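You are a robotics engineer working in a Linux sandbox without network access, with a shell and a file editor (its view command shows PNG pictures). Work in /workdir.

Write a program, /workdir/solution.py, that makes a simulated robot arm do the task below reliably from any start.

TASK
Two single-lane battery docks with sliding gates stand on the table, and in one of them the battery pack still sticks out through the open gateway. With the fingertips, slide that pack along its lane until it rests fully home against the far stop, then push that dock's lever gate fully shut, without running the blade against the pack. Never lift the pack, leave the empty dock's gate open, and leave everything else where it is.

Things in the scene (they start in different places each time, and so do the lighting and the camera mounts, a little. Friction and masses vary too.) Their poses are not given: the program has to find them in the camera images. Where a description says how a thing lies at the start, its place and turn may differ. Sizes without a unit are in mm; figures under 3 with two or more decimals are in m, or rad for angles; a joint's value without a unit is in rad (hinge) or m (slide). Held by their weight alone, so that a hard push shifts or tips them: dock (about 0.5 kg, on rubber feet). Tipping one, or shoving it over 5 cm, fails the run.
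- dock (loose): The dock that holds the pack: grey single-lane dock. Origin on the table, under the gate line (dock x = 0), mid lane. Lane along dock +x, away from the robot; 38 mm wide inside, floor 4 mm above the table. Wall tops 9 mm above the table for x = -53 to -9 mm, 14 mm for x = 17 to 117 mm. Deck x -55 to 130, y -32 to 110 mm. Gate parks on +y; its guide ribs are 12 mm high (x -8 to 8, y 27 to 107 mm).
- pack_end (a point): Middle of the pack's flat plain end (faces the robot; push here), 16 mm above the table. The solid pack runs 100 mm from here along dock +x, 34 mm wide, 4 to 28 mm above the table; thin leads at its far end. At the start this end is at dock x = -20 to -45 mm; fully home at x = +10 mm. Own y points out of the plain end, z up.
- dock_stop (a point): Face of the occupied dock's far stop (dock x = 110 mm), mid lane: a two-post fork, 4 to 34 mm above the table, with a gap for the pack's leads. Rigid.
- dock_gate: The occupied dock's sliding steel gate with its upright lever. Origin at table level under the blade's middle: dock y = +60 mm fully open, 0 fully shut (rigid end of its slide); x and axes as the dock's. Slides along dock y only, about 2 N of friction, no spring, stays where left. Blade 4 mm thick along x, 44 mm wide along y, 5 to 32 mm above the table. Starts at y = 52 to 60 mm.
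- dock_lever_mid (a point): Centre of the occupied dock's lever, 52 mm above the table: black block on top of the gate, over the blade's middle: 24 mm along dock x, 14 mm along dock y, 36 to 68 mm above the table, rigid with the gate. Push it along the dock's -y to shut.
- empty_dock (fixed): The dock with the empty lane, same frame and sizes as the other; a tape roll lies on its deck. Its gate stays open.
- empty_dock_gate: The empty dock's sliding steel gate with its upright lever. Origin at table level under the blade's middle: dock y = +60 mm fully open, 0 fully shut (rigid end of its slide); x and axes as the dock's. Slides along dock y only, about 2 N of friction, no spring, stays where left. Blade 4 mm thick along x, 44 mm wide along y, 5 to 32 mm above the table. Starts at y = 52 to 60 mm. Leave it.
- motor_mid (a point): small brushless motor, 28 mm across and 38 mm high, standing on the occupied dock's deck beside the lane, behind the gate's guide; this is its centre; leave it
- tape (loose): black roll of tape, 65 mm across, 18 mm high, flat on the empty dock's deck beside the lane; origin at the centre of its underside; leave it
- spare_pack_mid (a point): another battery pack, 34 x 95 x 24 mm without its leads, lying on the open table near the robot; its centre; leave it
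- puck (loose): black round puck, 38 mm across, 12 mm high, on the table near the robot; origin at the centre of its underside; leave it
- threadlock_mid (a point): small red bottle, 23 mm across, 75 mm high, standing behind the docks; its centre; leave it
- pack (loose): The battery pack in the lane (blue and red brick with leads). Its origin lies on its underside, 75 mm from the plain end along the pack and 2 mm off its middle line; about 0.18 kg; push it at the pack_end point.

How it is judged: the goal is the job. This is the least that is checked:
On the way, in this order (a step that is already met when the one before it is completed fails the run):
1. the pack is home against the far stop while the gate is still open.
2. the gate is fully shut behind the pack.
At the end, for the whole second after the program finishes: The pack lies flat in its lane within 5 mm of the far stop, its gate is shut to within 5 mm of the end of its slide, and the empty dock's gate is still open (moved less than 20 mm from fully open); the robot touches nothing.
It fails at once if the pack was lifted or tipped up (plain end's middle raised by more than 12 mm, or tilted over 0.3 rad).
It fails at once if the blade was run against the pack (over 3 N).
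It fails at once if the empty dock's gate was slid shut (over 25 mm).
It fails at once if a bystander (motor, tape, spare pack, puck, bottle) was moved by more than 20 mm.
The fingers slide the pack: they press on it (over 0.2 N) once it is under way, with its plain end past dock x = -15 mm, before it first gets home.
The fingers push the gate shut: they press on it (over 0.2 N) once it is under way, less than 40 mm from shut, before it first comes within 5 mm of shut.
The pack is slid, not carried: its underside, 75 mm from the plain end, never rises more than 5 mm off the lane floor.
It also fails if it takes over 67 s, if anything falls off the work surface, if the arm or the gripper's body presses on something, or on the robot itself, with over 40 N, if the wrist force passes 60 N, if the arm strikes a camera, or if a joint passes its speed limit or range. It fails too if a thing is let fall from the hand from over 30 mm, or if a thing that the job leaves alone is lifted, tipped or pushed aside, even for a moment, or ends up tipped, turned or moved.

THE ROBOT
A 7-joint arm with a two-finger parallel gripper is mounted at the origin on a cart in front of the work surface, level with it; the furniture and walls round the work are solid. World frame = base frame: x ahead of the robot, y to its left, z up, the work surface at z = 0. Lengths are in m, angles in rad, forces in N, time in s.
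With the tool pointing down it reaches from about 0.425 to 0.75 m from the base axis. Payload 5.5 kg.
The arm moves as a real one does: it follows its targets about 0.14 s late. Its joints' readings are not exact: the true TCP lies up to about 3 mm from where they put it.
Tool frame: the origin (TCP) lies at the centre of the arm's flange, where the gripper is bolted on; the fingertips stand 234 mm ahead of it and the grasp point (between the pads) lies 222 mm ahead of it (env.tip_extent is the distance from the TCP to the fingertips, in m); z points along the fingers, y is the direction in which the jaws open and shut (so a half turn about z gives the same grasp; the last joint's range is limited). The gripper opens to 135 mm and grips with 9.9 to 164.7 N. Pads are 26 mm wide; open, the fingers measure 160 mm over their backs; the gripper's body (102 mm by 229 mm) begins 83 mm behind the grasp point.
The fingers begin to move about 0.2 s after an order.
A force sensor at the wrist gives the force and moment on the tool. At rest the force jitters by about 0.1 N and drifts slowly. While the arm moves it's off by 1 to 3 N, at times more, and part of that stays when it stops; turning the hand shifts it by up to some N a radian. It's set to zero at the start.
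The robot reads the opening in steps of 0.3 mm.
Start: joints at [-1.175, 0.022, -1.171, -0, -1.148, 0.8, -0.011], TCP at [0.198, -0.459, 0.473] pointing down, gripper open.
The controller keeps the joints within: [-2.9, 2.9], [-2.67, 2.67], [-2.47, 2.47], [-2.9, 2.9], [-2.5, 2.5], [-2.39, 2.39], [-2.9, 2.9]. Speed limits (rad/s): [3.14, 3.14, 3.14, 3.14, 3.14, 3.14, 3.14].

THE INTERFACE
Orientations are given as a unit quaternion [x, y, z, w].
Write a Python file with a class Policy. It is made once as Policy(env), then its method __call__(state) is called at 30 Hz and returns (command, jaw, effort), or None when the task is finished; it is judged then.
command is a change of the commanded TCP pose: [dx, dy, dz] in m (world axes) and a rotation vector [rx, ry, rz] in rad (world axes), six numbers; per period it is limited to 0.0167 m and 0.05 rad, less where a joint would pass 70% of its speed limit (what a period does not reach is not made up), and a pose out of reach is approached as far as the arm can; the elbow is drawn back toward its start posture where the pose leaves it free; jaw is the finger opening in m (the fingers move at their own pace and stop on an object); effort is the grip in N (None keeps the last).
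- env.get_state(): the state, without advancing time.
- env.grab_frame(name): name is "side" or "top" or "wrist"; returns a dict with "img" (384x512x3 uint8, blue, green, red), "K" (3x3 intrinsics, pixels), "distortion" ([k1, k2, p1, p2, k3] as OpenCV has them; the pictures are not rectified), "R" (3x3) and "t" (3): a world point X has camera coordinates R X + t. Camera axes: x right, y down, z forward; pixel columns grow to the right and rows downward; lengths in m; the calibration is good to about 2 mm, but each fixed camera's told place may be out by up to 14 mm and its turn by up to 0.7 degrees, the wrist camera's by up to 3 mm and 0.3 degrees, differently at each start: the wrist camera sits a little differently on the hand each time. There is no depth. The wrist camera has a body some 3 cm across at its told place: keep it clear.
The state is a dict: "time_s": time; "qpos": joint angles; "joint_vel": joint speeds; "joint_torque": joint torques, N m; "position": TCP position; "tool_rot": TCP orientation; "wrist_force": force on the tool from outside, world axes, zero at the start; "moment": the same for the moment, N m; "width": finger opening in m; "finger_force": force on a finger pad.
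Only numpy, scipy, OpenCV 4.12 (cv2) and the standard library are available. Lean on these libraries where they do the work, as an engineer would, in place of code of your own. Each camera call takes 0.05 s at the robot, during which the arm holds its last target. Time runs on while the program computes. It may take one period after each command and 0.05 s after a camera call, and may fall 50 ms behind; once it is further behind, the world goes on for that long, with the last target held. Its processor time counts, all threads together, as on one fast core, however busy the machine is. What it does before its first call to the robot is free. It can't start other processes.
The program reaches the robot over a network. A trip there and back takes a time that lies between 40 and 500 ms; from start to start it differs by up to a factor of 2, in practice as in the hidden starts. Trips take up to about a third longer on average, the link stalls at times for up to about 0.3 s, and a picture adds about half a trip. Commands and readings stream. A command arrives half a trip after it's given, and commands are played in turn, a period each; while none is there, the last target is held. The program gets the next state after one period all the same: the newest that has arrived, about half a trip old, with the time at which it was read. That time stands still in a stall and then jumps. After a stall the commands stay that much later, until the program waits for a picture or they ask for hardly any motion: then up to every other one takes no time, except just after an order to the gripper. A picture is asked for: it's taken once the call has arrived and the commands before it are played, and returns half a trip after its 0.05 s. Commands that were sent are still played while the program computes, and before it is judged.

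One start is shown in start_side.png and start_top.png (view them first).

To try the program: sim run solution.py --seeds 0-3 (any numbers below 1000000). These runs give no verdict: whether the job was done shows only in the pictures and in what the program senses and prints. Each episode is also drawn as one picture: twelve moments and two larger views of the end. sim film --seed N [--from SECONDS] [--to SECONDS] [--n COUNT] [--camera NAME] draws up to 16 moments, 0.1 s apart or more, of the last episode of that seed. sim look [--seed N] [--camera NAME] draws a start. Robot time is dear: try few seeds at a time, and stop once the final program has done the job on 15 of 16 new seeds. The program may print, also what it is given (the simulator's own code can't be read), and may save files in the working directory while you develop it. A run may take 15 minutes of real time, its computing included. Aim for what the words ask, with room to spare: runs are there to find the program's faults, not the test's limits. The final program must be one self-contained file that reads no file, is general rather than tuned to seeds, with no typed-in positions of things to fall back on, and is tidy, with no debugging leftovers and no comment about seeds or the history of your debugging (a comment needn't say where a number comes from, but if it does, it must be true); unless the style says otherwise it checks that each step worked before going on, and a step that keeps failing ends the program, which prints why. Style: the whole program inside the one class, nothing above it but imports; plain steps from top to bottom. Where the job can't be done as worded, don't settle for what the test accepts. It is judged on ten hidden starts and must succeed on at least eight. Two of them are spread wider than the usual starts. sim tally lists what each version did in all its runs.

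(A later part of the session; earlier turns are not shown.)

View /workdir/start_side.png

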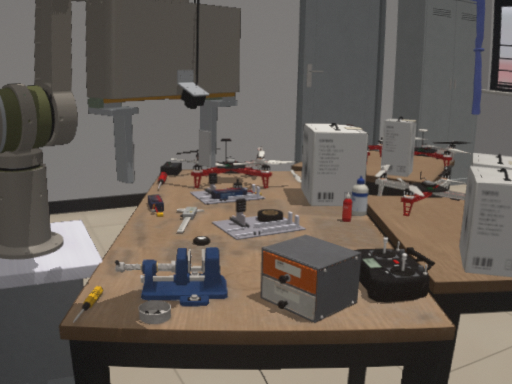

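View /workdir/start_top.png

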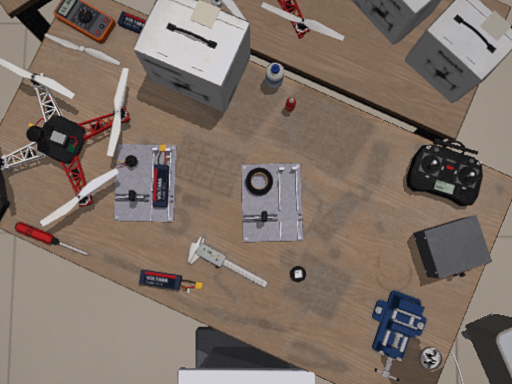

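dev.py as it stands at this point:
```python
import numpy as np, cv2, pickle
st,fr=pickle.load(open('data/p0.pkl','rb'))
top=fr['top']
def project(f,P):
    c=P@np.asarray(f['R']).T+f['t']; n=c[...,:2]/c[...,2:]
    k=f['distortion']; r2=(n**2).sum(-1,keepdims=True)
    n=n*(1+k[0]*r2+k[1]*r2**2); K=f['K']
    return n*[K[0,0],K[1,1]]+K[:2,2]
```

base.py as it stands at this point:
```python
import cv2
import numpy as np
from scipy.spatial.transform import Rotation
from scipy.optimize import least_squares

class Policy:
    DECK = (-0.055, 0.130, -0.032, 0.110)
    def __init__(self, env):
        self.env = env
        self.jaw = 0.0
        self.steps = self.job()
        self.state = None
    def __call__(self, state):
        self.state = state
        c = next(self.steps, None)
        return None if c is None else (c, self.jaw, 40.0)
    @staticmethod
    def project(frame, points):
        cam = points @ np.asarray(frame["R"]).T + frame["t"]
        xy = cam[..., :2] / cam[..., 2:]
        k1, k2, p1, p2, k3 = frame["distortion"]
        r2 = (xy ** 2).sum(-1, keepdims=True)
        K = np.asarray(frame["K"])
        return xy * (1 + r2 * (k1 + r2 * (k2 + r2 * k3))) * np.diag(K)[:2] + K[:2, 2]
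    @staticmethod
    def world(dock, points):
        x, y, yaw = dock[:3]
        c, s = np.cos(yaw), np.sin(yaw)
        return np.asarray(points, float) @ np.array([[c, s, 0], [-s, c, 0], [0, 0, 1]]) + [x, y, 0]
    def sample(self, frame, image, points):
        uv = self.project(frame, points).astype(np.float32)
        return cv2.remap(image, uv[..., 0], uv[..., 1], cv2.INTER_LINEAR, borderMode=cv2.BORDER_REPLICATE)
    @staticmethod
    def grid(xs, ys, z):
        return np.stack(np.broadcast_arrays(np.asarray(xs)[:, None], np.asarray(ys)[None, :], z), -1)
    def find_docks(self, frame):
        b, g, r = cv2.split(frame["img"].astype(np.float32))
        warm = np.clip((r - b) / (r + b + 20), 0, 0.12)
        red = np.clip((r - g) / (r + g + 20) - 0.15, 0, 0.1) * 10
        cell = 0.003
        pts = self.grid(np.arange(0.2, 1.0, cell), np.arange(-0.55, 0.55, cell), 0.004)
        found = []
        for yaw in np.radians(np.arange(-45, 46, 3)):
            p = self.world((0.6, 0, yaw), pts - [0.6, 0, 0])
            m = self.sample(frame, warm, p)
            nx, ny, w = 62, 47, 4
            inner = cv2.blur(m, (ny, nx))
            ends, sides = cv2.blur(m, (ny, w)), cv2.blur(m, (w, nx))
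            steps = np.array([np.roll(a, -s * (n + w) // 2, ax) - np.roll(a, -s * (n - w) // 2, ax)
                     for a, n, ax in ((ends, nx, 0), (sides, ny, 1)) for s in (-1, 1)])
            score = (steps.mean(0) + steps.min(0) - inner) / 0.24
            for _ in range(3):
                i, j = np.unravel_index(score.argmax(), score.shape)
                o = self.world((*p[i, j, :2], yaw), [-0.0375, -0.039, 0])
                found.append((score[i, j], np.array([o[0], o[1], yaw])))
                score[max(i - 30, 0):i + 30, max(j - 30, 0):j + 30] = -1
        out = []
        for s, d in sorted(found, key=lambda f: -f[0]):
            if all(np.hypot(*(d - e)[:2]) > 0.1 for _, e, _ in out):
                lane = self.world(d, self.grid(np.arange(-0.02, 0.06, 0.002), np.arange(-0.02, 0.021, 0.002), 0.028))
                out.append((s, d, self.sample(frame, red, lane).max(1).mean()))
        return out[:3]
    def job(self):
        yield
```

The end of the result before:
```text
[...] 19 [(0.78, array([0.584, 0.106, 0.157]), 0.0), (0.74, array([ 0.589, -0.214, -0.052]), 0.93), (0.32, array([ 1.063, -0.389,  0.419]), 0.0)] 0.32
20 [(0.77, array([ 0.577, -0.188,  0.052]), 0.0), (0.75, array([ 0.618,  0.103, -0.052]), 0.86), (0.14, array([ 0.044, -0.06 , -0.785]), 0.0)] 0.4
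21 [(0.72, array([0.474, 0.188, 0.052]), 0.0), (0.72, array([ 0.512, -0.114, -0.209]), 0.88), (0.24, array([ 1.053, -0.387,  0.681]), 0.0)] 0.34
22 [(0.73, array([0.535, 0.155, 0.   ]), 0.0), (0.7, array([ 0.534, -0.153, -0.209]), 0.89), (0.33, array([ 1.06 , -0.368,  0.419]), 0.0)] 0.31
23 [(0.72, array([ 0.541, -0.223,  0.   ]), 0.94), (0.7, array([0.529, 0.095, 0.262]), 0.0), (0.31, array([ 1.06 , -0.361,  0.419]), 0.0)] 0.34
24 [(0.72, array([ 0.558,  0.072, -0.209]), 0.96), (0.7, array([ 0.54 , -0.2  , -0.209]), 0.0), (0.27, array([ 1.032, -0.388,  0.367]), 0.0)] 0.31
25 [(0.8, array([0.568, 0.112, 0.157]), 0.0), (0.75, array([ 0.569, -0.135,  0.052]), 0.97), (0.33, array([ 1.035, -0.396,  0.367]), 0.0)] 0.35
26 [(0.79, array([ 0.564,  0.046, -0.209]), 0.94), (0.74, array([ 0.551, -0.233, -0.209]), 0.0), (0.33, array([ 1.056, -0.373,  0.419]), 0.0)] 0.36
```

```bash
cd /workdir; python3 - <<'E'
s=open('base.py').read()
s=s[:s.index('    def job(self):')]+'''
    def tips(self):
        return self.state["position"] + Rotation.from_quat(self.state["tool_rot"]).apply([0, 0, self.env.tip_extent])
    def move(self, tip, yaw, speed, arc=False):
        goal = np.asarray(tip) + [0, 0, self.env.tip_extent]
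        rot = Rotation.from_euler("xz", [np.pi, yaw + np.pi / 2])
        start, turn = self.target.copy(), (rot * self.rot.inv()).as_rotvec()
        n = int(30 * max(1.5 * np.linalg.norm(goal - start) / speed, 1.5*np.linalg.norm(turn) / 0.8, 0.4))
        last = 0
        for u in np.linspace(0, 1, n + 1)[1:]:
            u = u * u * (3 - 2 * u)
            p = start + u * (goal - start)
            if arc:
                p[:2] *= ((1 - u) * np.hypot(*start[:2]) + u * np.hypot(*goal[:2])) / np.hypot(*p[:2])
            yield np.r_[p - self.target, (u - last) * turn]
            self.target, last = p, u
            self.log.append((self.target.copy(), self.state))
        self.rot = rot
        for _ in range(30):
            yield np.zeros(6)
            self.log.append((self.target.copy(), self.state))
        print(self.state['time_s'], 'err', (self.state['position']-self.target)*1000, (Rotation.from_quat(self.state["tool_rot"])*rot.inv()).as_rotvec(), self.state['qpos'], self.state['wrist_force'], self.state['width'])
    def job(self):
        import pickle, glob
        np.set_printoptions(precision=4,suppress=True,linewidth=200)
        self.log=[]
        self.target = np.array(self.state["position"]); self.rot = Rotation.from_quat(self.state["tool_rot"])
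        top=self.env.grab_frame("top")
        d = max(self.find_docks(top)[:2], key=lambda f: f[2])[1]
        print(d)
        fr=[]
        def snap():
            fr.append((self.state,self.env.grab_frame("wrist"),self.env.grab_frame("side")))
        yield from self.move(self.world(d,[-0.03,0,0.23]), d[2], 0.3, True)
        yield from self.move(self.world(d,[-0.03,-0.02,0.11]), d[2], 0.2); snap()
        yield from self.move(self.world(d,[-0.02,-0.02,0.05]), d[2], 0.1); snap()
        yield from self.move(self.world(d,[0.0,-0.02,0.05]), d[2], 0.01)
        yield from self.move(self.world(d,[0.0,-0.02,0.09]), d[2], 0.1)
        yield from self.move(self.world(d,[0.0,0.09,0.09]), d[2], 0.1); snap()
        yield from self.move(self.world(d,[0.0,0.02,0.09]), d[2], 0.03); snap()
        pickle.dump((d,top,fr,self.log),open('data/p1_%d.pkl'%len(glob.glob('data/p1_*')),'wb'))
'''
open('probe1.py','w').write(s)
E
sim run probe1.py --seeds 11
```

```text
seed 11: ran (25.47 s, 0.26 s of it while the program computed)
  peaks (forces smoothed over 0.04 s; joint_speed as a share of its limit): {'wrist_N': 1.12, 'joint_speed': 0.37}
  printed:
    [ 0.4742  0.1662 -0.2618]
    4.8667 err [-0.0128 -0.0059  0.5491] [-0.0011  0.0005 -0.    ] [ 0.3611 -0.0399 -1.2435 -0.0009 -1.177   0.7618  2.1934] [-0.8455  0.2417  0.1844] 0.000321
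    6.7333 err [ 0.1972 -0.1752  0.5763] [-0.0014 -0.0006 -0.0002] [ 0.3263 -0.0825 -1.5325 -0.0016 -1.1469  0.5446  2.1589] [-0.9935  0.7093  0.1192] 0.000321
    9.3 err [ 0.2007 -0.1353  0.4306] [-0.0015 -0.0003 -0.    ] [ 0.3147 -0.0361 -1.6179 -0.0016 -1.0927  0.4673  2.1473] [-1.0757  0.4369  0.1971] 0.000321
    13.9167 err [-0.0837  0.2107  0.5315] [-0.0004  0.0007 -0.    ] [ 0.2925  0.0094 -1.5756 -0.0002 -1.0693  0.4881  2.1251] [-1.0422  0.6092  0.001 ] 0.000321
    15.4833 err [ 0.0119 -0.2546  0.5344] [-0.0019  0.0005 -0.0002] [ 0.2925 -0.0093 -1.5093 -0.0017 -1.0963  0.5464  2.1251] [-0.9931  0.5322 -0.0078] 0.000321
    18.1167 err [0.1024 0.1868 0.6473] [-0.0005  0.0005 -0.0001] [ 0.4608  0.177  -1.3247 -0.0002 -1.0186  0.6221  2.2935] [-0.8673  0.2628  0.0373] 0.000321
    23.4 err [ 0.0159 -0.2548  0.5288] [-0.0019  0.0002 -0.    ] [ 0.3587  0.0554 -1.4466 -0.0017 -1.0758  0.5646  2.1912] [-0.9191  0.6255  0.1704] 0.000321
seed 11 drawn, picture: /workdir/pics/film_2_11.png
1 run
```

```bash
cd /workdir; python3 -c "
from dev import *
d,top,fr,log=pickle.load(open('data/p1_0.pkl','rb'))
up=lambda a,s=2:cv2.resize(a,None,fx=s,fy=s,interpolation=cv2.INTER_CUBIC)
w=[up(f[1]['img']) for f in fr]
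cv2.imwrite('m.png',np.vstack([np.hstack(w[:2]),np.hstack(w[2:])]))
w=[up(f[2]['img'][90:260,120:340],4) for f in fr]
cv2.imwrite('z.png',np.vstack([np.hstack(w[:2]),np.hstack(w[2:])]))
np.set_printoptions(precision=2,suppress=True,linewidth=200)
for t,s in log[250:700:5]: print(round(s['time_s'],2),t*1000,(s['position']-t)*1000,s['wrist_force'],s['moment'])
"
```

View /workdir/m.png

View /workdir/z.png

```text
10.11 [449.99 152.01 284.  ] [ 0.05 -0.04  0.32] [-1.1   0.47  0.2 ] [-0.   -0.02  0.01]
10.28 [450.53 151.86 284.  ] [-0.5   0.11  0.32] [-1.08  0.49  0.28] [ 0.01 -0.02  0.01]
10.4 [451.35 151.64 284.  ] [-1.32  0.33  0.32] [-1.08  0.47  0.21] [ 0.   -0.02  0.01]
10.6 [452.4  151.36 284.  ] [-1.79  0.34  0.41] [-1.01  0.37  0.13] [ 0.   -0.02  0.01]
10.78 [453.64 151.03 284.  ] [-2.96  0.16 -0.14] [-1.45  0.32 -0.1 ] [-0.    0.01  0.01]
10.96 [455.04 150.65 284.  ] [-4.13  0.25 -1.71] [-1.3   0.36 -0.41] [0.   0.03 0.01]
11.11 [456.54 150.25 284.  ] [-3.99  0.76 -0.83] [-1.15  0.52  0.02] [-0.   -0.04  0.01]
11.28 [458.11 149.83 284.  ] [-3.69  0.99  0.01] [-0.85  0.3   0.08] [ 0.01 -0.02  0.01]
11.46 [459.72 149.4  284.  ] [-3.45  1.05  0.36] [-1.01  0.56  0.03] [ 0.   -0.03  0.01]
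11.62 [461.32 148.97 284.  ] [-3.42  1.08  0.47] [-0.99  0.5   0.07] [-0.   -0.02  0.01]
11.76 [462.87 148.55 284.  ] [-3.67  1.16  0.51] [-0.74  0.5   0.24] [-0.   -0.02  0.01]
11.95 [464.33 148.16 284.  ] [-3.28  1.06  0.52] [-1.01  0.62  0.19] [-0.   -0.03  0.01]
12.1 [465.67 147.8  284.  ] [-3.22  1.05  0.53] [-1.15  0.64  0.29] [-0.   -0.02  0.01]
12.28 [466.84 147.49 284.  ] [-2.83  0.94  0.53] [-1.14  0.39  0.18] [-0.   -0.02  0.01]
12.46 [467.8  147.23 284.  ] [-2.31  0.8   0.53] [-1.05  0.61  0.1 ] [ 0.01 -0.03  0.01]
12.59 [468.52 147.04 284.  ] [-2.07  0.74  0.53] [-0.96  0.45  0.3 ] [ 0.01 -0.01  0.  ]
12.77 [468.95 146.93 284.  ] [-1.44  0.57  0.53] [-0.91  0.43 -0.09] [ 0.01 -0.03  0.01]
12.96 [469.06 146.9  284.  ] [-0.69  0.37  0.53] [-1.    0.54  0.04] [ 0.   -0.02  0.01]
13.1 [469.06 146.9  284.  ] [-0.25  0.25  0.53] [-0.98  0.54  0.2 ] [-0.01 -0.02  0.01]
13.28 [469.06 146.9  284.  ] [-0.1   0.21  0.53] [-1.03  0.61  0.13] [ 0.   -0.02  0.01]
13.45 [469.06 146.9  284.  ] [-0.09  0.21  0.53] [-1.05  0.7   0.01] [-0.01 -0.02  0.01]
13.6 [469.06 146.9  284.  ] [-0.08  0.21  0.53] [-1.12  0.65  0.03] [ 0.   -0.03  0.01]
13.76 [469.06 146.9  284.  ] [-0.08  0.21  0.53] [-0.97  0.6   0.02] [-0.   -0.03  0.01]
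13.95 [469.06 146.9  284.4 ] [-0.08  0.21  0.13] [-1.07  0.81 -0.03] [ 0.02 -0.02  0.01]
14.12 [469.06 146.9  295.43] [  0.05  -0.24 -10.87] [-1.05  0.65  0.15] [ 0.01 -0.02  0.01]
14.28 [469.06 146.9  312.57] [  0.4   -0.13 -26.85] [-1.11  0.56 -0.66] [-0.01 -0.01  0.01]
14.45 [469.06 146.9  323.6 ] [  1.55   0.21 -28.59] [-0.99  0.87 -0.37] [ 0.01 -0.02  0.02]
14.6 [469.06 146.9  324.  ] [  0.82  -0.01 -16.11] [-0.64  0.67 -0.03] [ 0.01 -0.02  0.01]
14.79 [469.06 146.9  324.  ] [ 0.48 -0.12 -1.89] [-0.91  0.6   0.86] [ 0.   -0.02  0.  ]
14.96 [469.06 146.9  324.  ] [ 0.18 -0.2   0.17] [-0.87  0.62  0.18] [ 0.01 -0.02  0.01]
15.11 [469.06 146.9  324.  ] [ 0.07 -0.24  0.36] [-0.96  0.54  0.09] [ 0.   -0.02  0.01]
15.27 [469.06 146.9  324.  ] [ 0.03 -0.25  0.46] [-1.04  0.64  0.09] [ 0.   -0.02  0.01]
15.45 [469.06 146.9  324.  ] [ 0.02 -0.25  0.53] [-1.01  0.45  0.13] [-0.   -0.02  0.01]
15.59 [469.6 148.9 324. ] [-0.55 -2.27  0.56] [-0.92  0.45  0.06] [-0.   -0.01  0.01]
15.78 [471.59 156.33 324.  ] [-2.53 -9.7   0.64] [-1.    0.37 -0.06] [-0.   -0.01  0.  ]
15.95 [474.7  167.96 324.  ] [ -4.83 -20.87   2.34] [-0.54 -0.02 -0.2 ] [-0.06 -0.02  0.01]
16.12 [478.58 182.43 324.  ] [ -7.82 -28.46   3.28] [-1.2   0.07 -0.26] [-0.05  0.03  0.01]
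16.28 [482.86 198.4  324.  ] [ -8.56 -32.41   1.83] [-0.63 -0.17  0.08] [-0.02 -0.02  0.01]
16.43 [487.17 214.49 324.  ] [ -9.5  -35.74   1.05] [-1.68  0.56  0.46] [-0.01 -0.01  0.02]
16.6 [491.16 229.37 324.  ] [ -9.2  -34.71   0.72] [-1.14  0.42  0.21] [-0.   -0.02  0.01]
16.77 [494.45 241.68 324.  ] [ -7.93 -30.08   0.61] [-1.43  0.78  0.14] [ 0.02 -0.01  0.01]
16.96 [496.7  250.05 324.  ] [ -5.74 -22.02   0.57] [-0.96  0.64  0.04] [ 0.02 -0.03  0.01]
17.08 [497.53 253.15 324.  ] [ -3.99 -15.53   0.56] [-1.06  0.46 -0.15] [ 0.04 -0.02  0.  ]
17.27 [497.53 253.15 324.  ] [-1.22 -5.2   0.54] [-1.17  0.56 -0.15] [ 0.03 -0.03  0.02]
17.44 [497.53 253.15 324.  ] [-0.06 -0.87  0.53] [-0.93  0.58  0.17] [ 0.03 -0.03  0.01]
17.62 [497.53 253.15 324.  ] [ 0.13 -0.33  0.57] [-0.79  0.38 -0.05] [-0.   -0.03  0.01]
17.77 [497.53 253.15 324.  ] [ 0.19 -0.28  0.62] [-0.78  0.33  0.06] [ 0.01 -0.02  0.01]
17.95 [497.53 253.15 324.  ] [ 0.18 -0.09  0.64] [-1.    0.48  0.06] [ 0.01 -0.02  0.01]
18.12 [497.53 253.15 324.  ] [0.1  0.19 0.65] [-0.87  0.26  0.04] [ 0.   -0.02  0.01]
19.11 [497.41 252.69 324.  ] [-0.2   0.43  0.56] [-1.06  0.38  0.18] [ 0.   -0.02  0.01]
19.27 [497.06 251.39 324.  ] [0.12 1.72 0.55] [-0.87  0.5   0.06] [ 0.01 -0.03  0.01]
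19.43 [496.51 249.33 324.  ] [0.47 3.67 0.48] [-1.4   0.36  0.11] [-0.03  0.03 -0.  ]
19.6 [495.78 246.61 324.  ] [1.4  6.5  0.37] [-0.96  0.51  0.09] [-0.   -0.01  0.  ]
19.77 [494.89 243.3  324.  ] [1.93 8.81 0.  ] [-0.59  0.67 -0.14] [ 0.02 -0.03  0.01]
19.89 [493.87 239.51 324.  ] [2.16 9.64 0.05] [-0.86  0.13 -0.02] [ 0.   -0.02  0.01]
20.1 [492.75 235.33 324.  ] [2.09 8.46 0.43] [-0.99  0.38 -0.23] [-0.   -0.02  0.01]
20.26 [491.55 230.83 324.  ] [2.33 9.08 0.54] [-0.93  0.72  0.51] [ 0.01 -0.02  0.  ]
20.43 [490.29 226.13 324.  ] [2.53 9.77 0.55] [-0.83  0.29  0.02] [-0.   -0.02  0.01]
20.6 [488.99 221.29 324.  ] [ 2.59 10.05  0.56] [-1.06  0.37  0.08] [ 0.01 -0.02  0.01]
20.77 [487.69 216.42 324.  ] [ 2.66 10.36  0.55] [-1.1   0.61 -0.05] [ 0.   -0.02  0.  ]
20.93 [486.4 211.6 324. ] [ 2.72 10.62  0.55] [-1.22  0.63  0.13] [-0.   -0.02  0.01]
21.08 [485.14 206.93 324.  ] [ 2.74 10.67  0.55] [-1.03  0.3   0.09] [-0.   -0.02  0.01]
21.27 [483.95 202.49 324.  ] [2.5  9.81 0.55] [-0.51  0.49  0.32] [-0.   -0.02  0.  ]
21.41 [482.85 198.37 324.  ] [2.54 9.94 0.55] [-0.68  0.55  0.27] [-0.01 -0.02  0.01]
21.6 [481.86 194.67 324.  ] [2.15 8.49 0.55] [-0.95  0.3  -0.05] [-0.01 -0.02  0.01]
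21.77 [481.   191.48 324.  ] [1.94 7.43 0.55] [-1.19  0.66  0.06] [-0.   -0.02  0.02]
21.93 [480.31 188.88 324.  ] [1.75 5.98 0.57] [-0.95  0.73  0.22] [ 0.   -0.02  0.01]
22.1 [479.79 186.96 324.  ] [1.39 4.65 0.57] [-1.12  0.37  0.09] [ 0.   -0.02  0.01]
22.27 [479.49 185.83 324.  ] [0.95 3.02 0.57] [-1.    0.55  0.05] [ 0.   -0.02  0.01]
22.43 [479.41 185.53 324.  ] [0.54 1.52 0.56] [-0.73  0.55 -0.13] [-0.   -0.02  0.01]
22.61 [479.41 185.53 324.  ] [0.18 0.18 0.56] [-1.03  0.5   0.13] [-0.   -0.01  0.01]
22.75 [479.41 185.53 324.  ] [ 0.08 -0.19  0.56] [-0.89  0.53  0.05] [ 0.01 -0.02  0.01]
22.89 [479.41 185.53 324.  ] [ 0.06 -0.24  0.55] [-0.9   0.58  0.02] [ 0.   -0.02  0.01]
23.1 [479.41 185.53 324.  ] [ 0.04 -0.25  0.54] [-0.87  0.51  0.1 ] [ 0.   -0.02  0.01]
23.27 [479.41 185.53 324.  ] [ 0.03 -0.25  0.53] [-0.85  0.51  0.07] [ 0.01 -0.01  0.01]
```

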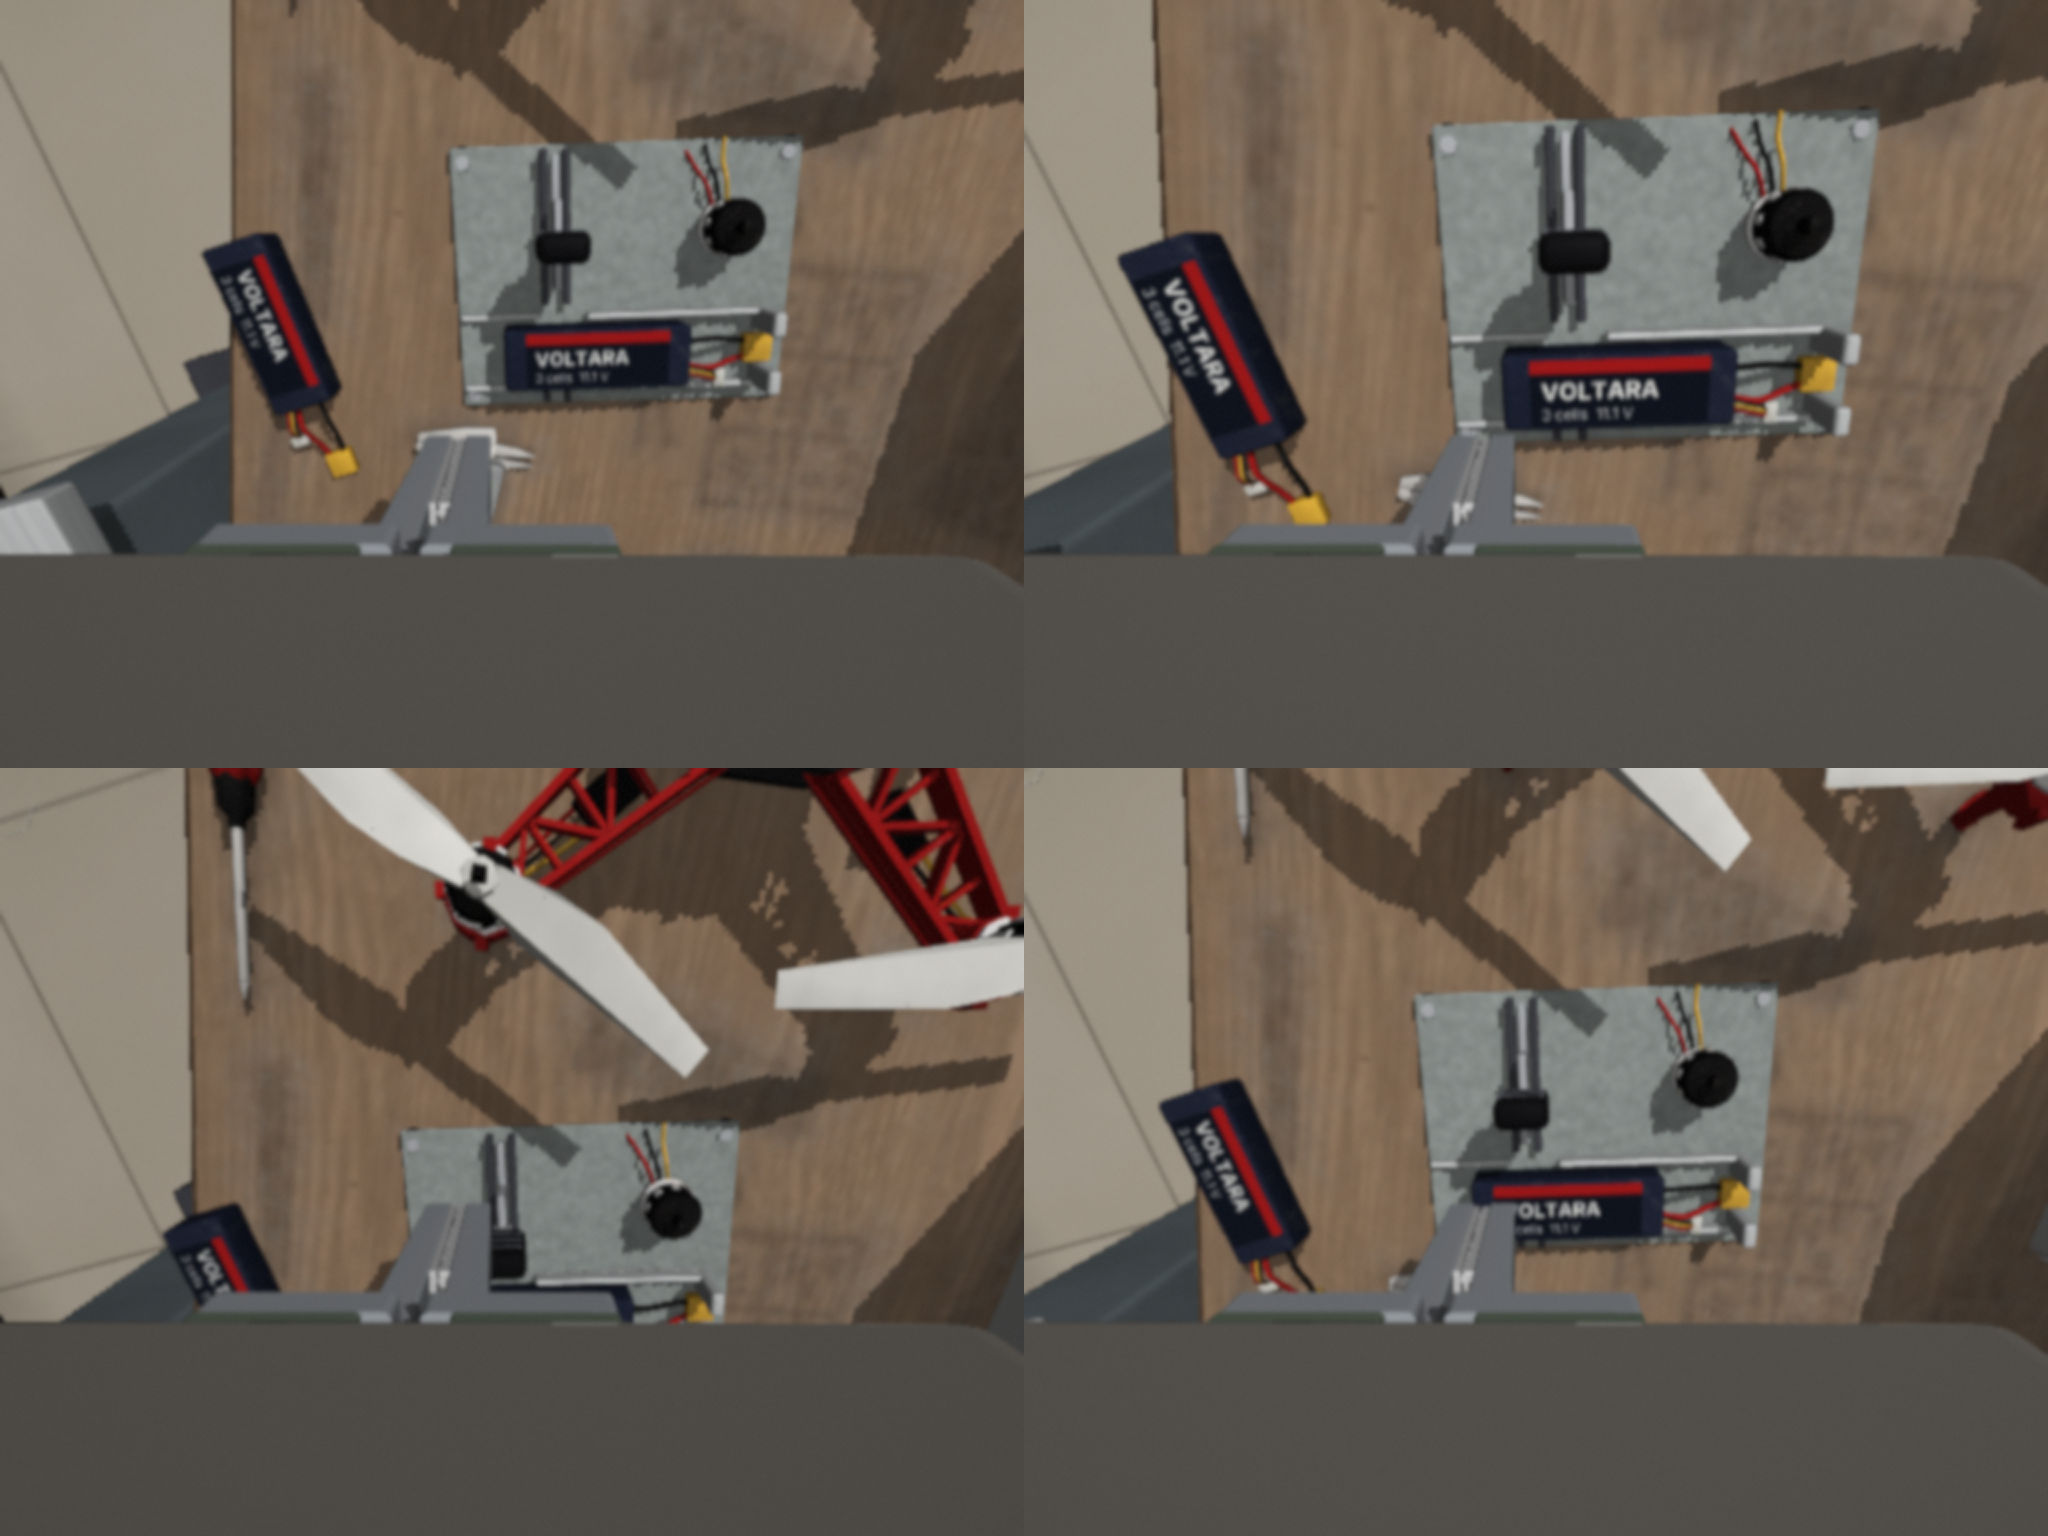

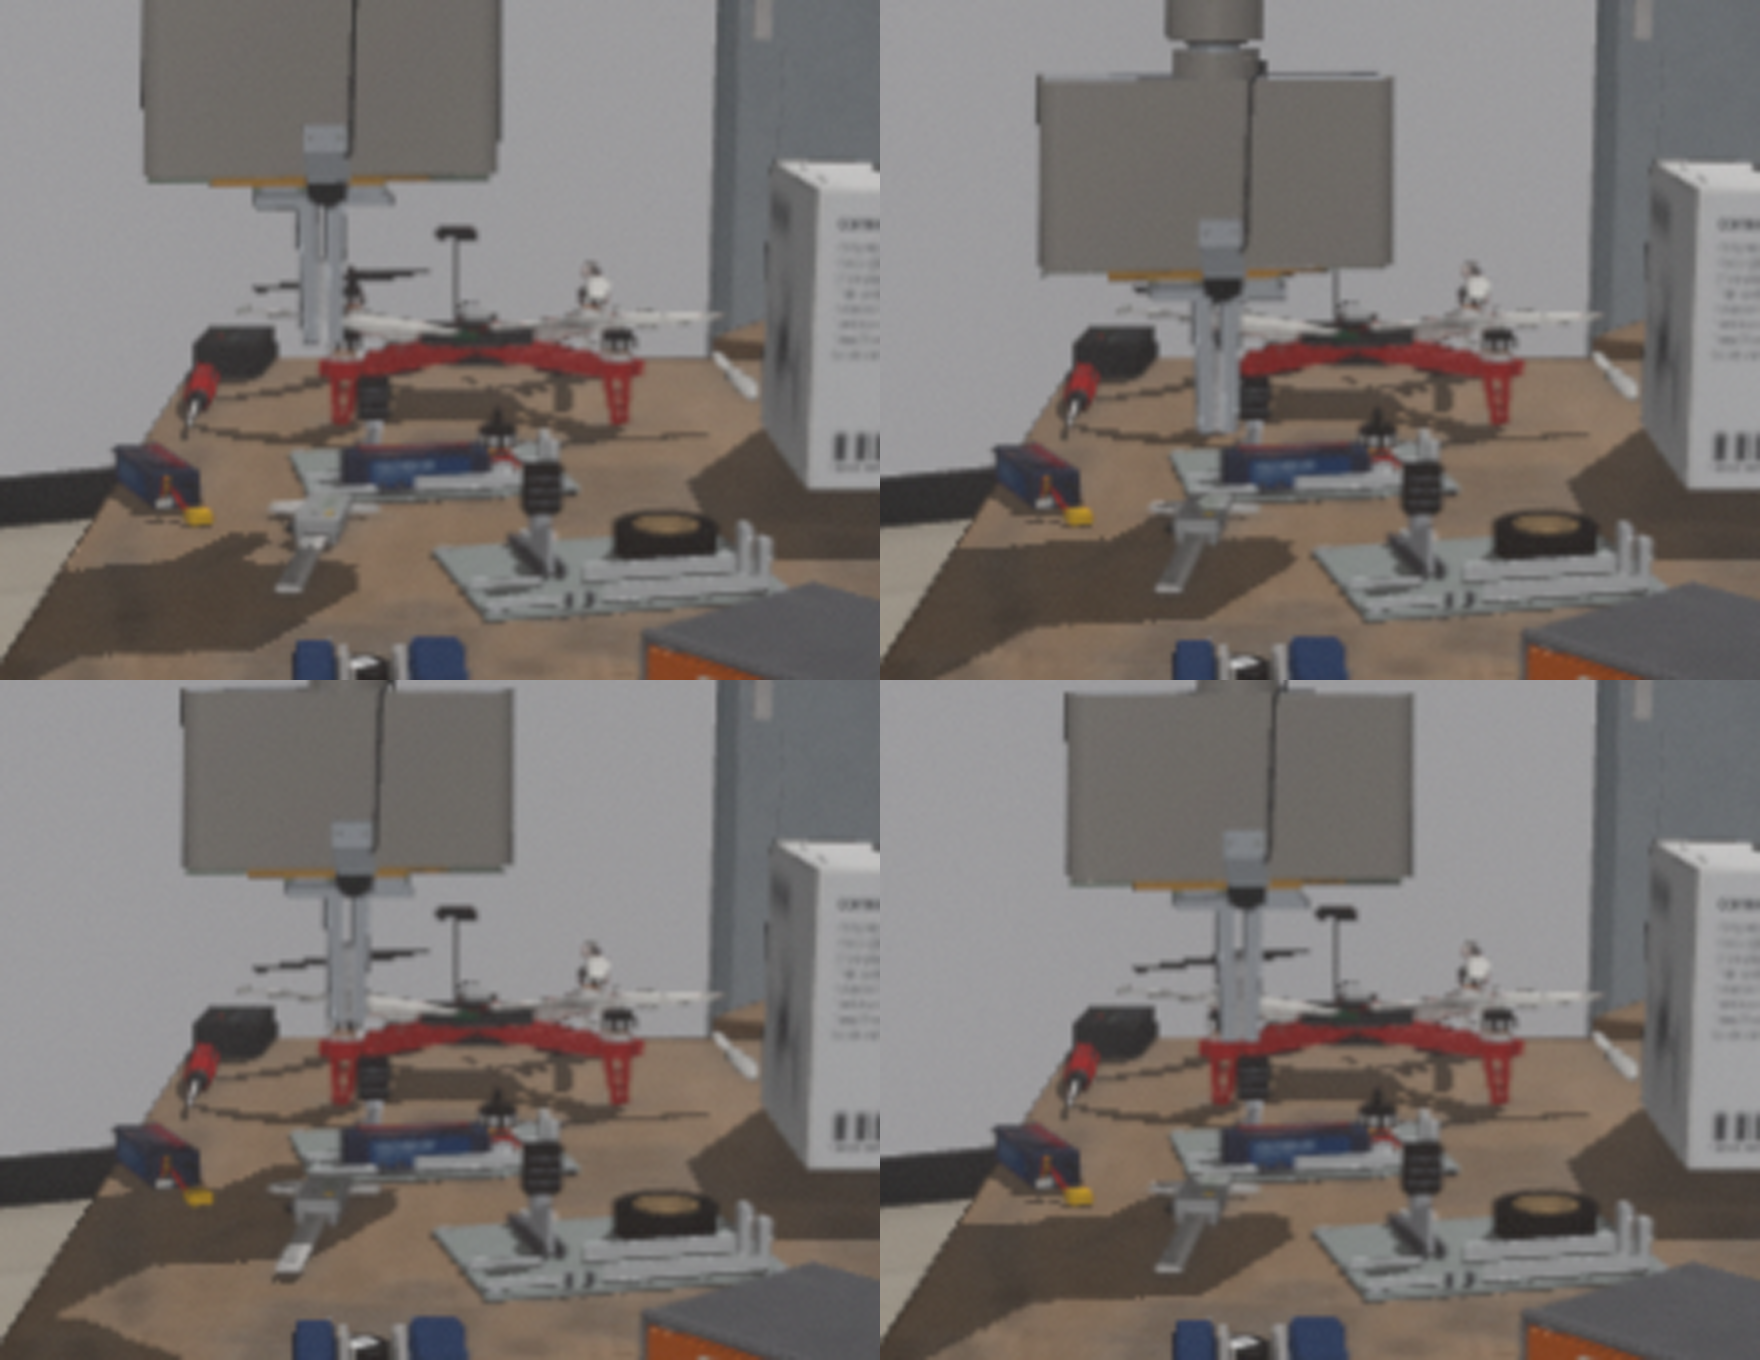

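```bash
cd /workdir; cat >> dev.py <<'E'
from scipy.spatial.transform import Rotation
np.set_printoptions(precision=4,suppress=True,linewidth=200)
def ray(f,uv):
    n=cv2.undistortPoints(np.array([[uv]],float),f['K'],f['distortion'])[0,0]
    R=f['R'];return -R.T@f['t'],R.T@np.r_[n,1]
def tri(*a):
    A=0;b=0
    for f,uv in a:
        o,d=ray(f,uv);d=d/np.linalg.norm(d);M=np.eye(3)-np.outer(d,d);A=A+M;b=b+M@o
    return np.linalg.solve(A,b)
def onz(f,uv,z):
    o,d=ray(f,uv);return o+d*(z-o[2])/d[2]
E
python3 -c "
from dev import *
d,top,fr,log=pickle.load(open('data/p1_0.pkl','rb'))
a,b=fr[2][1],fr[3][1]
print(tri((a,(354,141)),(b,(363,36))),tri((a,(344,154.5)),(b,(351.5,51))))
for uv in [(240,53),(305,85),(280,100)]: print(onz(a,uv,0.095))
for uv in [(388,101),(388,119)]: print(onz(a,uv,0.095))
s=fr[1][0];f=fr[1][1];Rt=Rotation.from_quat(s['tool_rot']).as_matrix()
o,_=ray(f,(0,0));print('cam in tool',Rt.T@(o-s['position']))
for sx in (-1,1):
  for z in (0.234,0.2,0.16): print(sx,z,project(f,s['position']+Rt@[0.013,sx*0.0125,z]))
im=f['img'][200:280,180:270]
cv2.imwrite('z.png',np.hstack([cv2.resize(x[1]['img'][200:280,180:270],None,fx=10,fy=10,interpolation=cv2.INTER_NEAREST) for x in fr[1:3]]))
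print(onz(top,(415,240),0.1),onz(top,(425,278),0.1),onz(top,(405,185),0.05))
from base import Policy
p=Policy(None)
P=p.world(d,p.grid(np.arange(0.16,-0.09,-0.00025),np.arange(0.14,-0.06,-0.00025),0.028))
cv2.imwrite('m.png',np.hstack([p.sample(x[1],x[1]['img'],P) for x in fr[:2]]))
"
```

View /workdir/z.png

View /workdir/m.png

```text
[0.6083 0.2947 0.0811] [0.5983 0.2873 0.084 ]
[0.5419 0.3721 0.095 ]
[0.5786 0.3423 0.095 ]
[0.5602 0.3374 0.095 ]
[0.6309 0.3177 0.095 ]
[0.6295 0.3059 0.095 ]
cam in tool [0.0873 0.0232 0.0392]
-1 0.234 [211.5314 214.3422]
-1 0.2 [203.0101 232.7649]
-1 0.16 [187.7506 265.7449]
1 0.234 [243.4346 214.3358]
1 0.2 [240.875 232.751]
1 0.16 [236.2927 265.7094]
[ 0.4583 -0.3578  0.1   ] [ 0.3766 -0.3779  0.1   ] [ 0.5857 -0.3512  0.05  ]
```

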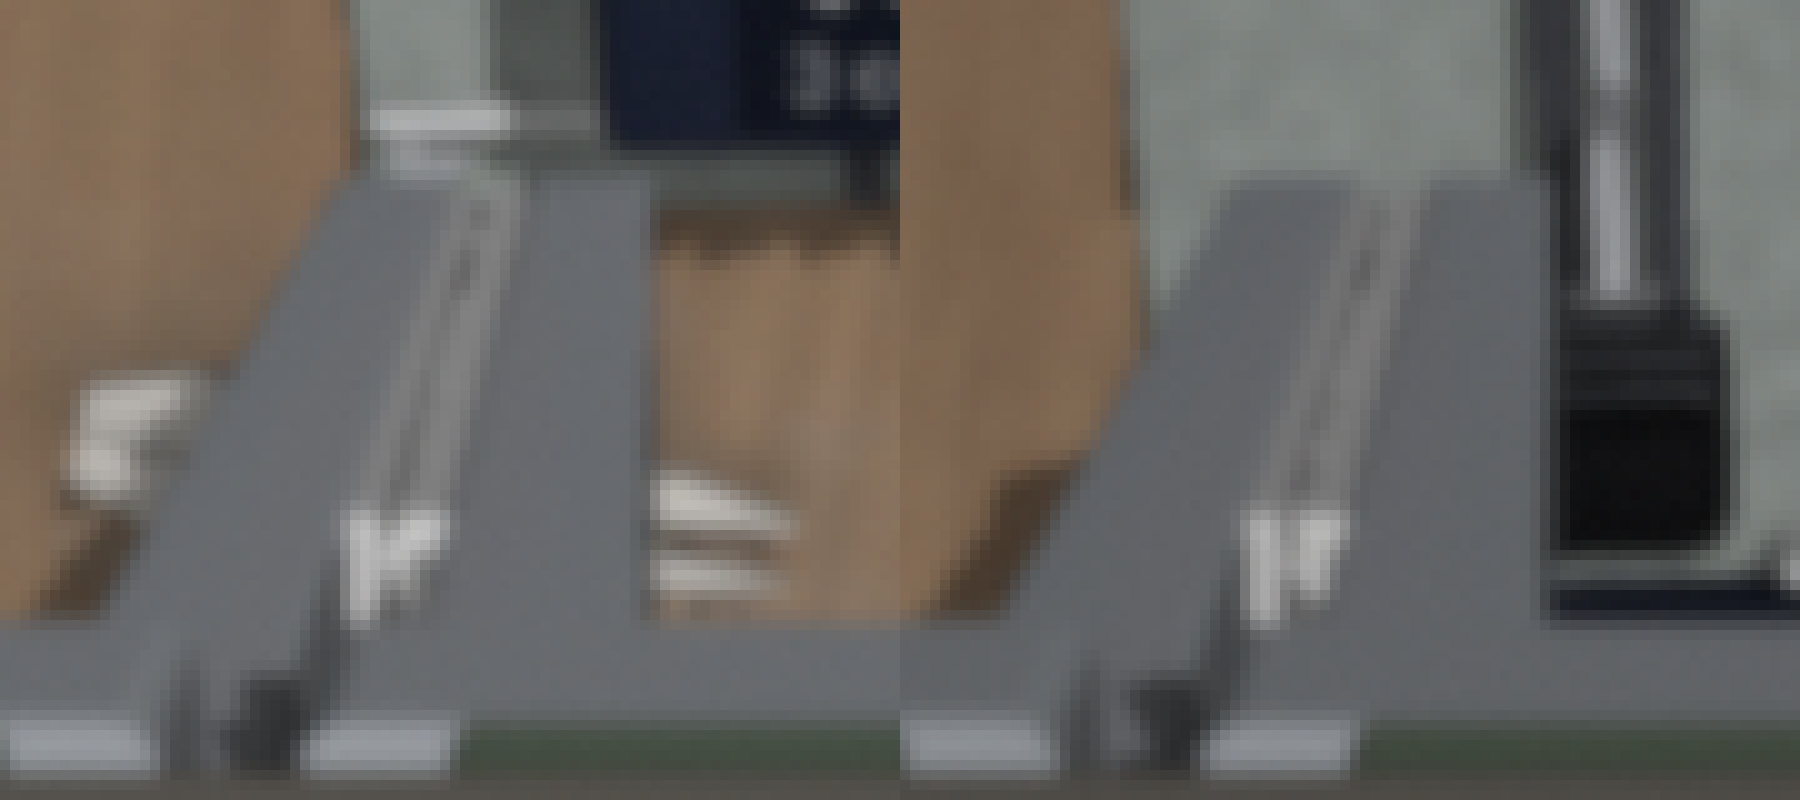

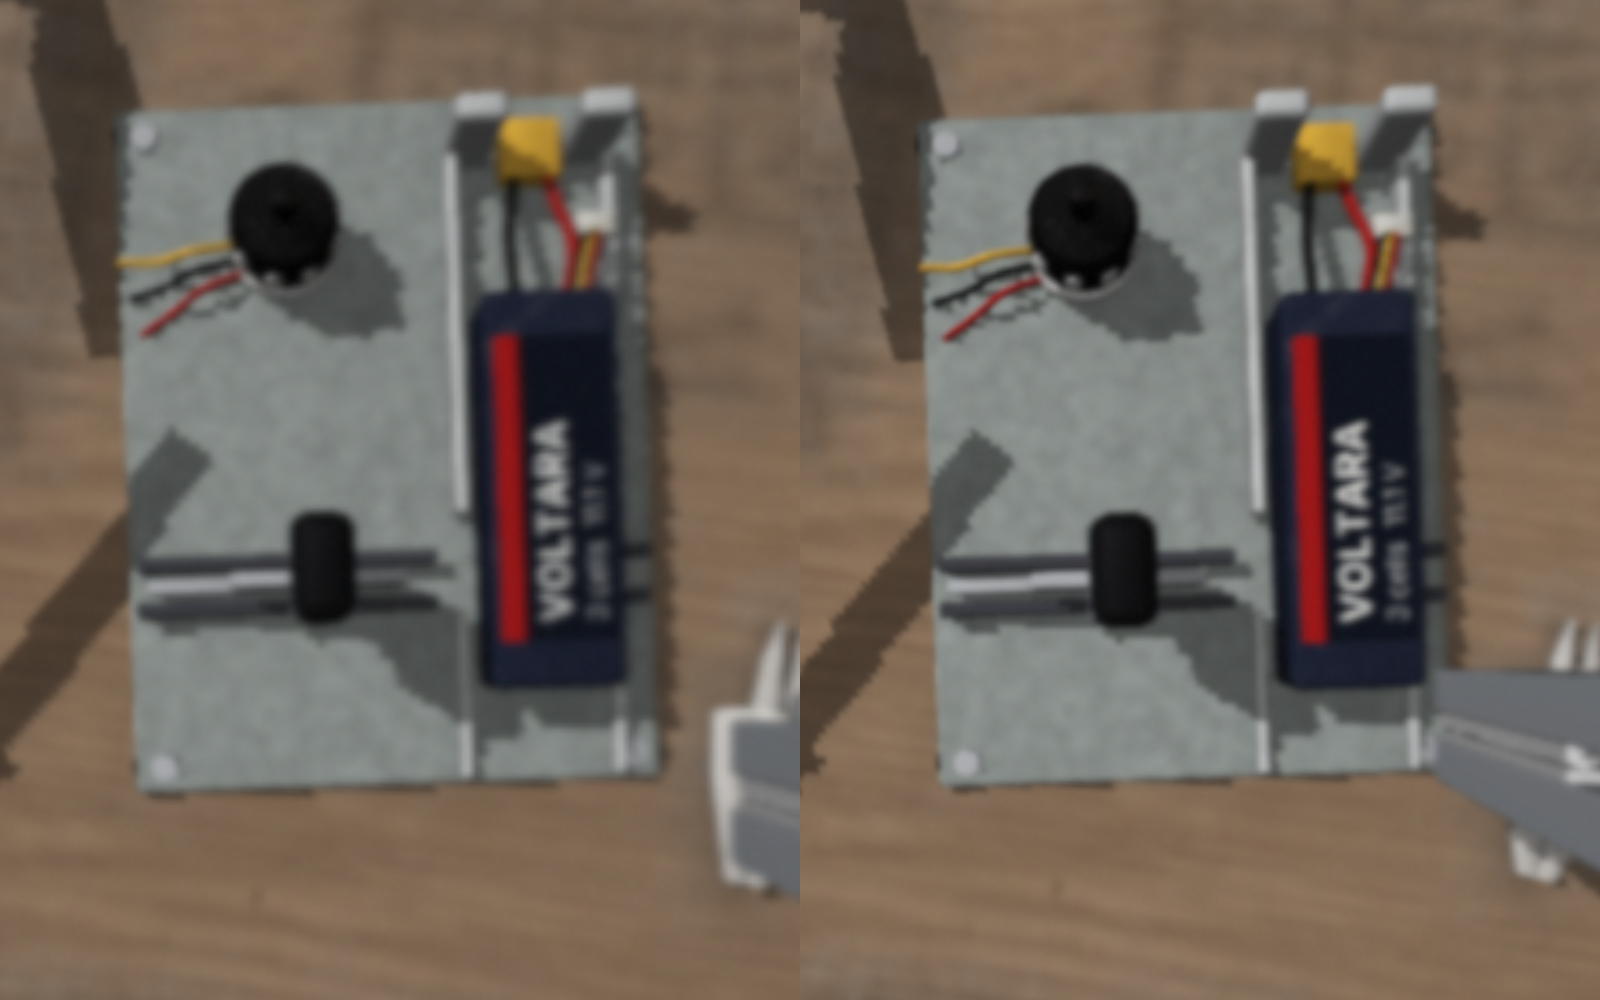

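```bash
cd /workdir; mkdir -p looks; time (for s in $(seq 24 139); do f=$(sim look --seed $s --camera top | sed 's/picture: //'); mv $f looks/$s.png; done); i=0; for k in 1 2 3 4 5 6 $(seq 9 26); do cp pics/look_$k.png looks/$i.png; i=$((i+1)); done; cp start_top.png looks/999.png
cat > survey.py <<'E'
from dev import *
from base import Policy
import glob
p=Policy(None)
ref=cv2.imread('looks/0.png')
orb=cv2.SIFT_create()
mask=np.full((384,512),255,'u1');mask[100:300,125:410]=0;mask[290:]=0
k0,d0=orb.detectAndCompute(ref,mask)
rows=[]
for s in sorted(int(f[6:-4]) for f in glob.glob('looks/*.png')):
    im=cv2.imread(f'looks/{s}.png')
    k,d=orb.detectAndCompute(im,mask)
    m=[a for a,b in cv2.BFMatcher().knnMatch(d,d0,k=2) if a.distance<.75*b.distance]
    A,_=cv2.estimateAffinePartial2D(np.array([k[a.queryIdx].pt for a in m]),np.array([k0[a.trainIdx].pt for a in m]))
    r=p.find_docks(dict(top,img=cv2.warpAffine(im,A,(512,384))))
    two=sorted(r[:2],key=lambda f:-f[2])
    rows.append([s,*two[0][1],*two[1][1],two[0][0],two[1][0],r[2][0],two[0][2],two[1][2]])
R=np.array(rows);np.save('data/survey.npy',R)
print(R.min(0),R.max(0),sep='\n')
print(R[np.argsort(-R[:,2])[:14]]);print(R[np.argsort(-R[:,5])[:8]]);print(R[np.argsort(R[:,2])[:5]]);print(R[np.argsort(R[:,1])[:5]])
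E
python3 survey.py
```

```text
[ 0.      0.4711 -0.3145 -0.2618  0.4532 -0.3164 -0.2618  0.4951  0.5668  0.1835  0.7897  0.    ]
[999.       0.6132   0.2115   0.2618   0.6281   0.2014   0.2618   0.8435   0.8691   0.3289   1.       0.    ]
[[ 76.       0.527    0.2115   0.1047   0.471   -0.1266   0.2094   0.6742   0.6117   0.212    0.9078   0.    ]
 [999.       0.5574   0.2085  -0.0524   0.5155  -0.0986   0.0524   0.6858   0.823    0.2621   0.8805   0.    ]
 [ 41.       0.4711   0.2033   0.1571   0.4599  -0.1255   0.0524   0.7985   0.7411   0.259    0.9891   0.    ]
 [ 28.       0.5541   0.1976  -0.2618   0.4947  -0.1369   0.2094   0.6471   0.667    0.2173   0.9586   0.    ]
 [ 45.       0.5469   0.185    0.1571   0.5398  -0.1033   0.0524   0.755    0.8282   0.2692   0.9871   0.    ]
 [ 70.       0.5132   0.1799   0.2094   0.5353  -0.139   -0.2618   0.6474   0.6457   0.2337   0.8661   0.    ]
 [  6.       0.5467   0.1765  -0.1047   0.5769  -0.1102  -0.1047   0.7122   0.6816   0.2607   0.851    0.    ]
 [  4.       0.5118   0.1741  -0.2094   0.485   -0.1347  -0.1571   0.8024   0.8022   0.2195   0.9706   0.    ]
 [ 11.       0.5005   0.1716  -0.2618   0.4984  -0.1052  -0.2094   0.7719   0.7764   0.2549   0.9864   0.    ]
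 [ 36.       0.5284   0.171   -0.0524   0.5592  -0.1229   0.1571   0.8119   0.815    0.3209   0.8657   0.    ]
 [ 34.       0.527    0.1685  -0.1571   0.5395  -0.0973   0.0524   0.7704   0.7634   0.2601   0.9056   0.    ]
 [138.       0.5505   0.1633   0.2094   0.5705  -0.1512  -0.1571   0.7424   0.7005   0.2459   0.9694   0.    ]
 [ 46.       0.5533   0.1558   0.0524   0.5507  -0.1455   0.1571   0.7821   0.8071   0.2506   0.9609   0.    ]
 [ 29.       0.5575   0.1544  -0.0524   0.5185  -0.1555   0.0524   0.7756   0.8201   0.2873   0.888    0.    ]]
[[ 58.       0.49    -0.1415  -0.1571   0.4532   0.2014  -0.1571   0.7236   0.7487   0.2509   0.9083   0.    ]
 [116.       0.4861  -0.1457   0.1047   0.491    0.1976   0.0524   0.7527   0.7927   0.2086   0.8754   0.    ]
 [  1.       0.5464  -0.1351   0.2094   0.5627   0.1962  -0.0524   0.8178   0.8637   0.2306   0.8018   0.    ]
 [ 18.       0.5018  -0.1182  -0.2094   0.4655   0.194    0.       0.7932   0.8399   0.3226   0.8853   0.    ]
 [ 95.       0.5183  -0.1349  -0.0524   0.5289   0.1936   0.1047   0.6488   0.671    0.2437   0.918    0.    ]
 [ 74.       0.5491  -0.1088   0.0524   0.5775   0.1897   0.1047   0.7224   0.8289   0.241    0.9195   0.    ]
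 [ 62.       0.5536  -0.1017  -0.1047   0.5494   0.1884   0.1571   0.7268   0.7918   0.268    0.8886   0.    ]
 [ 61.       0.5301  -0.1049   0.1047   0.5279   0.183    0.2094   0.6736   0.7307   0.2237   0.9646   0.    ]]
[[114.       0.5159  -0.3145   0.1047   0.5255  -0.043    0.       0.8131   0.8393   0.2618   0.8551   0.    ]
 [101.       0.5082  -0.3032   0.0524   0.5565  -0.0378  -0.0524   0.7809   0.7751   0.2769   0.8801   0.    ]
 [128.       0.5127  -0.2998  -0.0524   0.5562  -0.0079   0.1571   0.7395   0.7883   0.2115   0.9473   0.    ]
 [ 80.       0.5557  -0.2917   0.0524   0.5675  -0.0014   0.1047   0.6582   0.7529   0.2047   0.8457   0.    ]
 [118.       0.5484  -0.2905  -0.1571   0.5805   0.0654   0.2094   0.7107   0.8226   0.284    0.9157   0.    ]]
[[ 41.       0.4711   0.2033   0.1571   0.4599  -0.1255   0.0524   0.7985   0.7411   0.259    0.9891   0.    ]
 [116.       0.4861  -0.1457   0.1047   0.491    0.1976   0.0524   0.7527   0.7927   0.2086   0.8754   0.    ]
 [  5.       0.4897  -0.1644  -0.1047   0.5448   0.1628  -0.2618   0.7549   0.8128   0.2746   0.8931   0.    ]
 [ 58.       0.49    -0.1415  -0.1571   0.4532   0.2014  -0.1571   0.7236   0.7487   0.2509   0.9083   0.    ]
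 [ 11.       0.5005   0.1716  -0.2618   0.4984  -0.1052  -0.2094   0.7719   0.7764   0.2549   0.9864   0.    ]]

real	4m43.176s
user	0m3.925s
sys	0m1.047s
```

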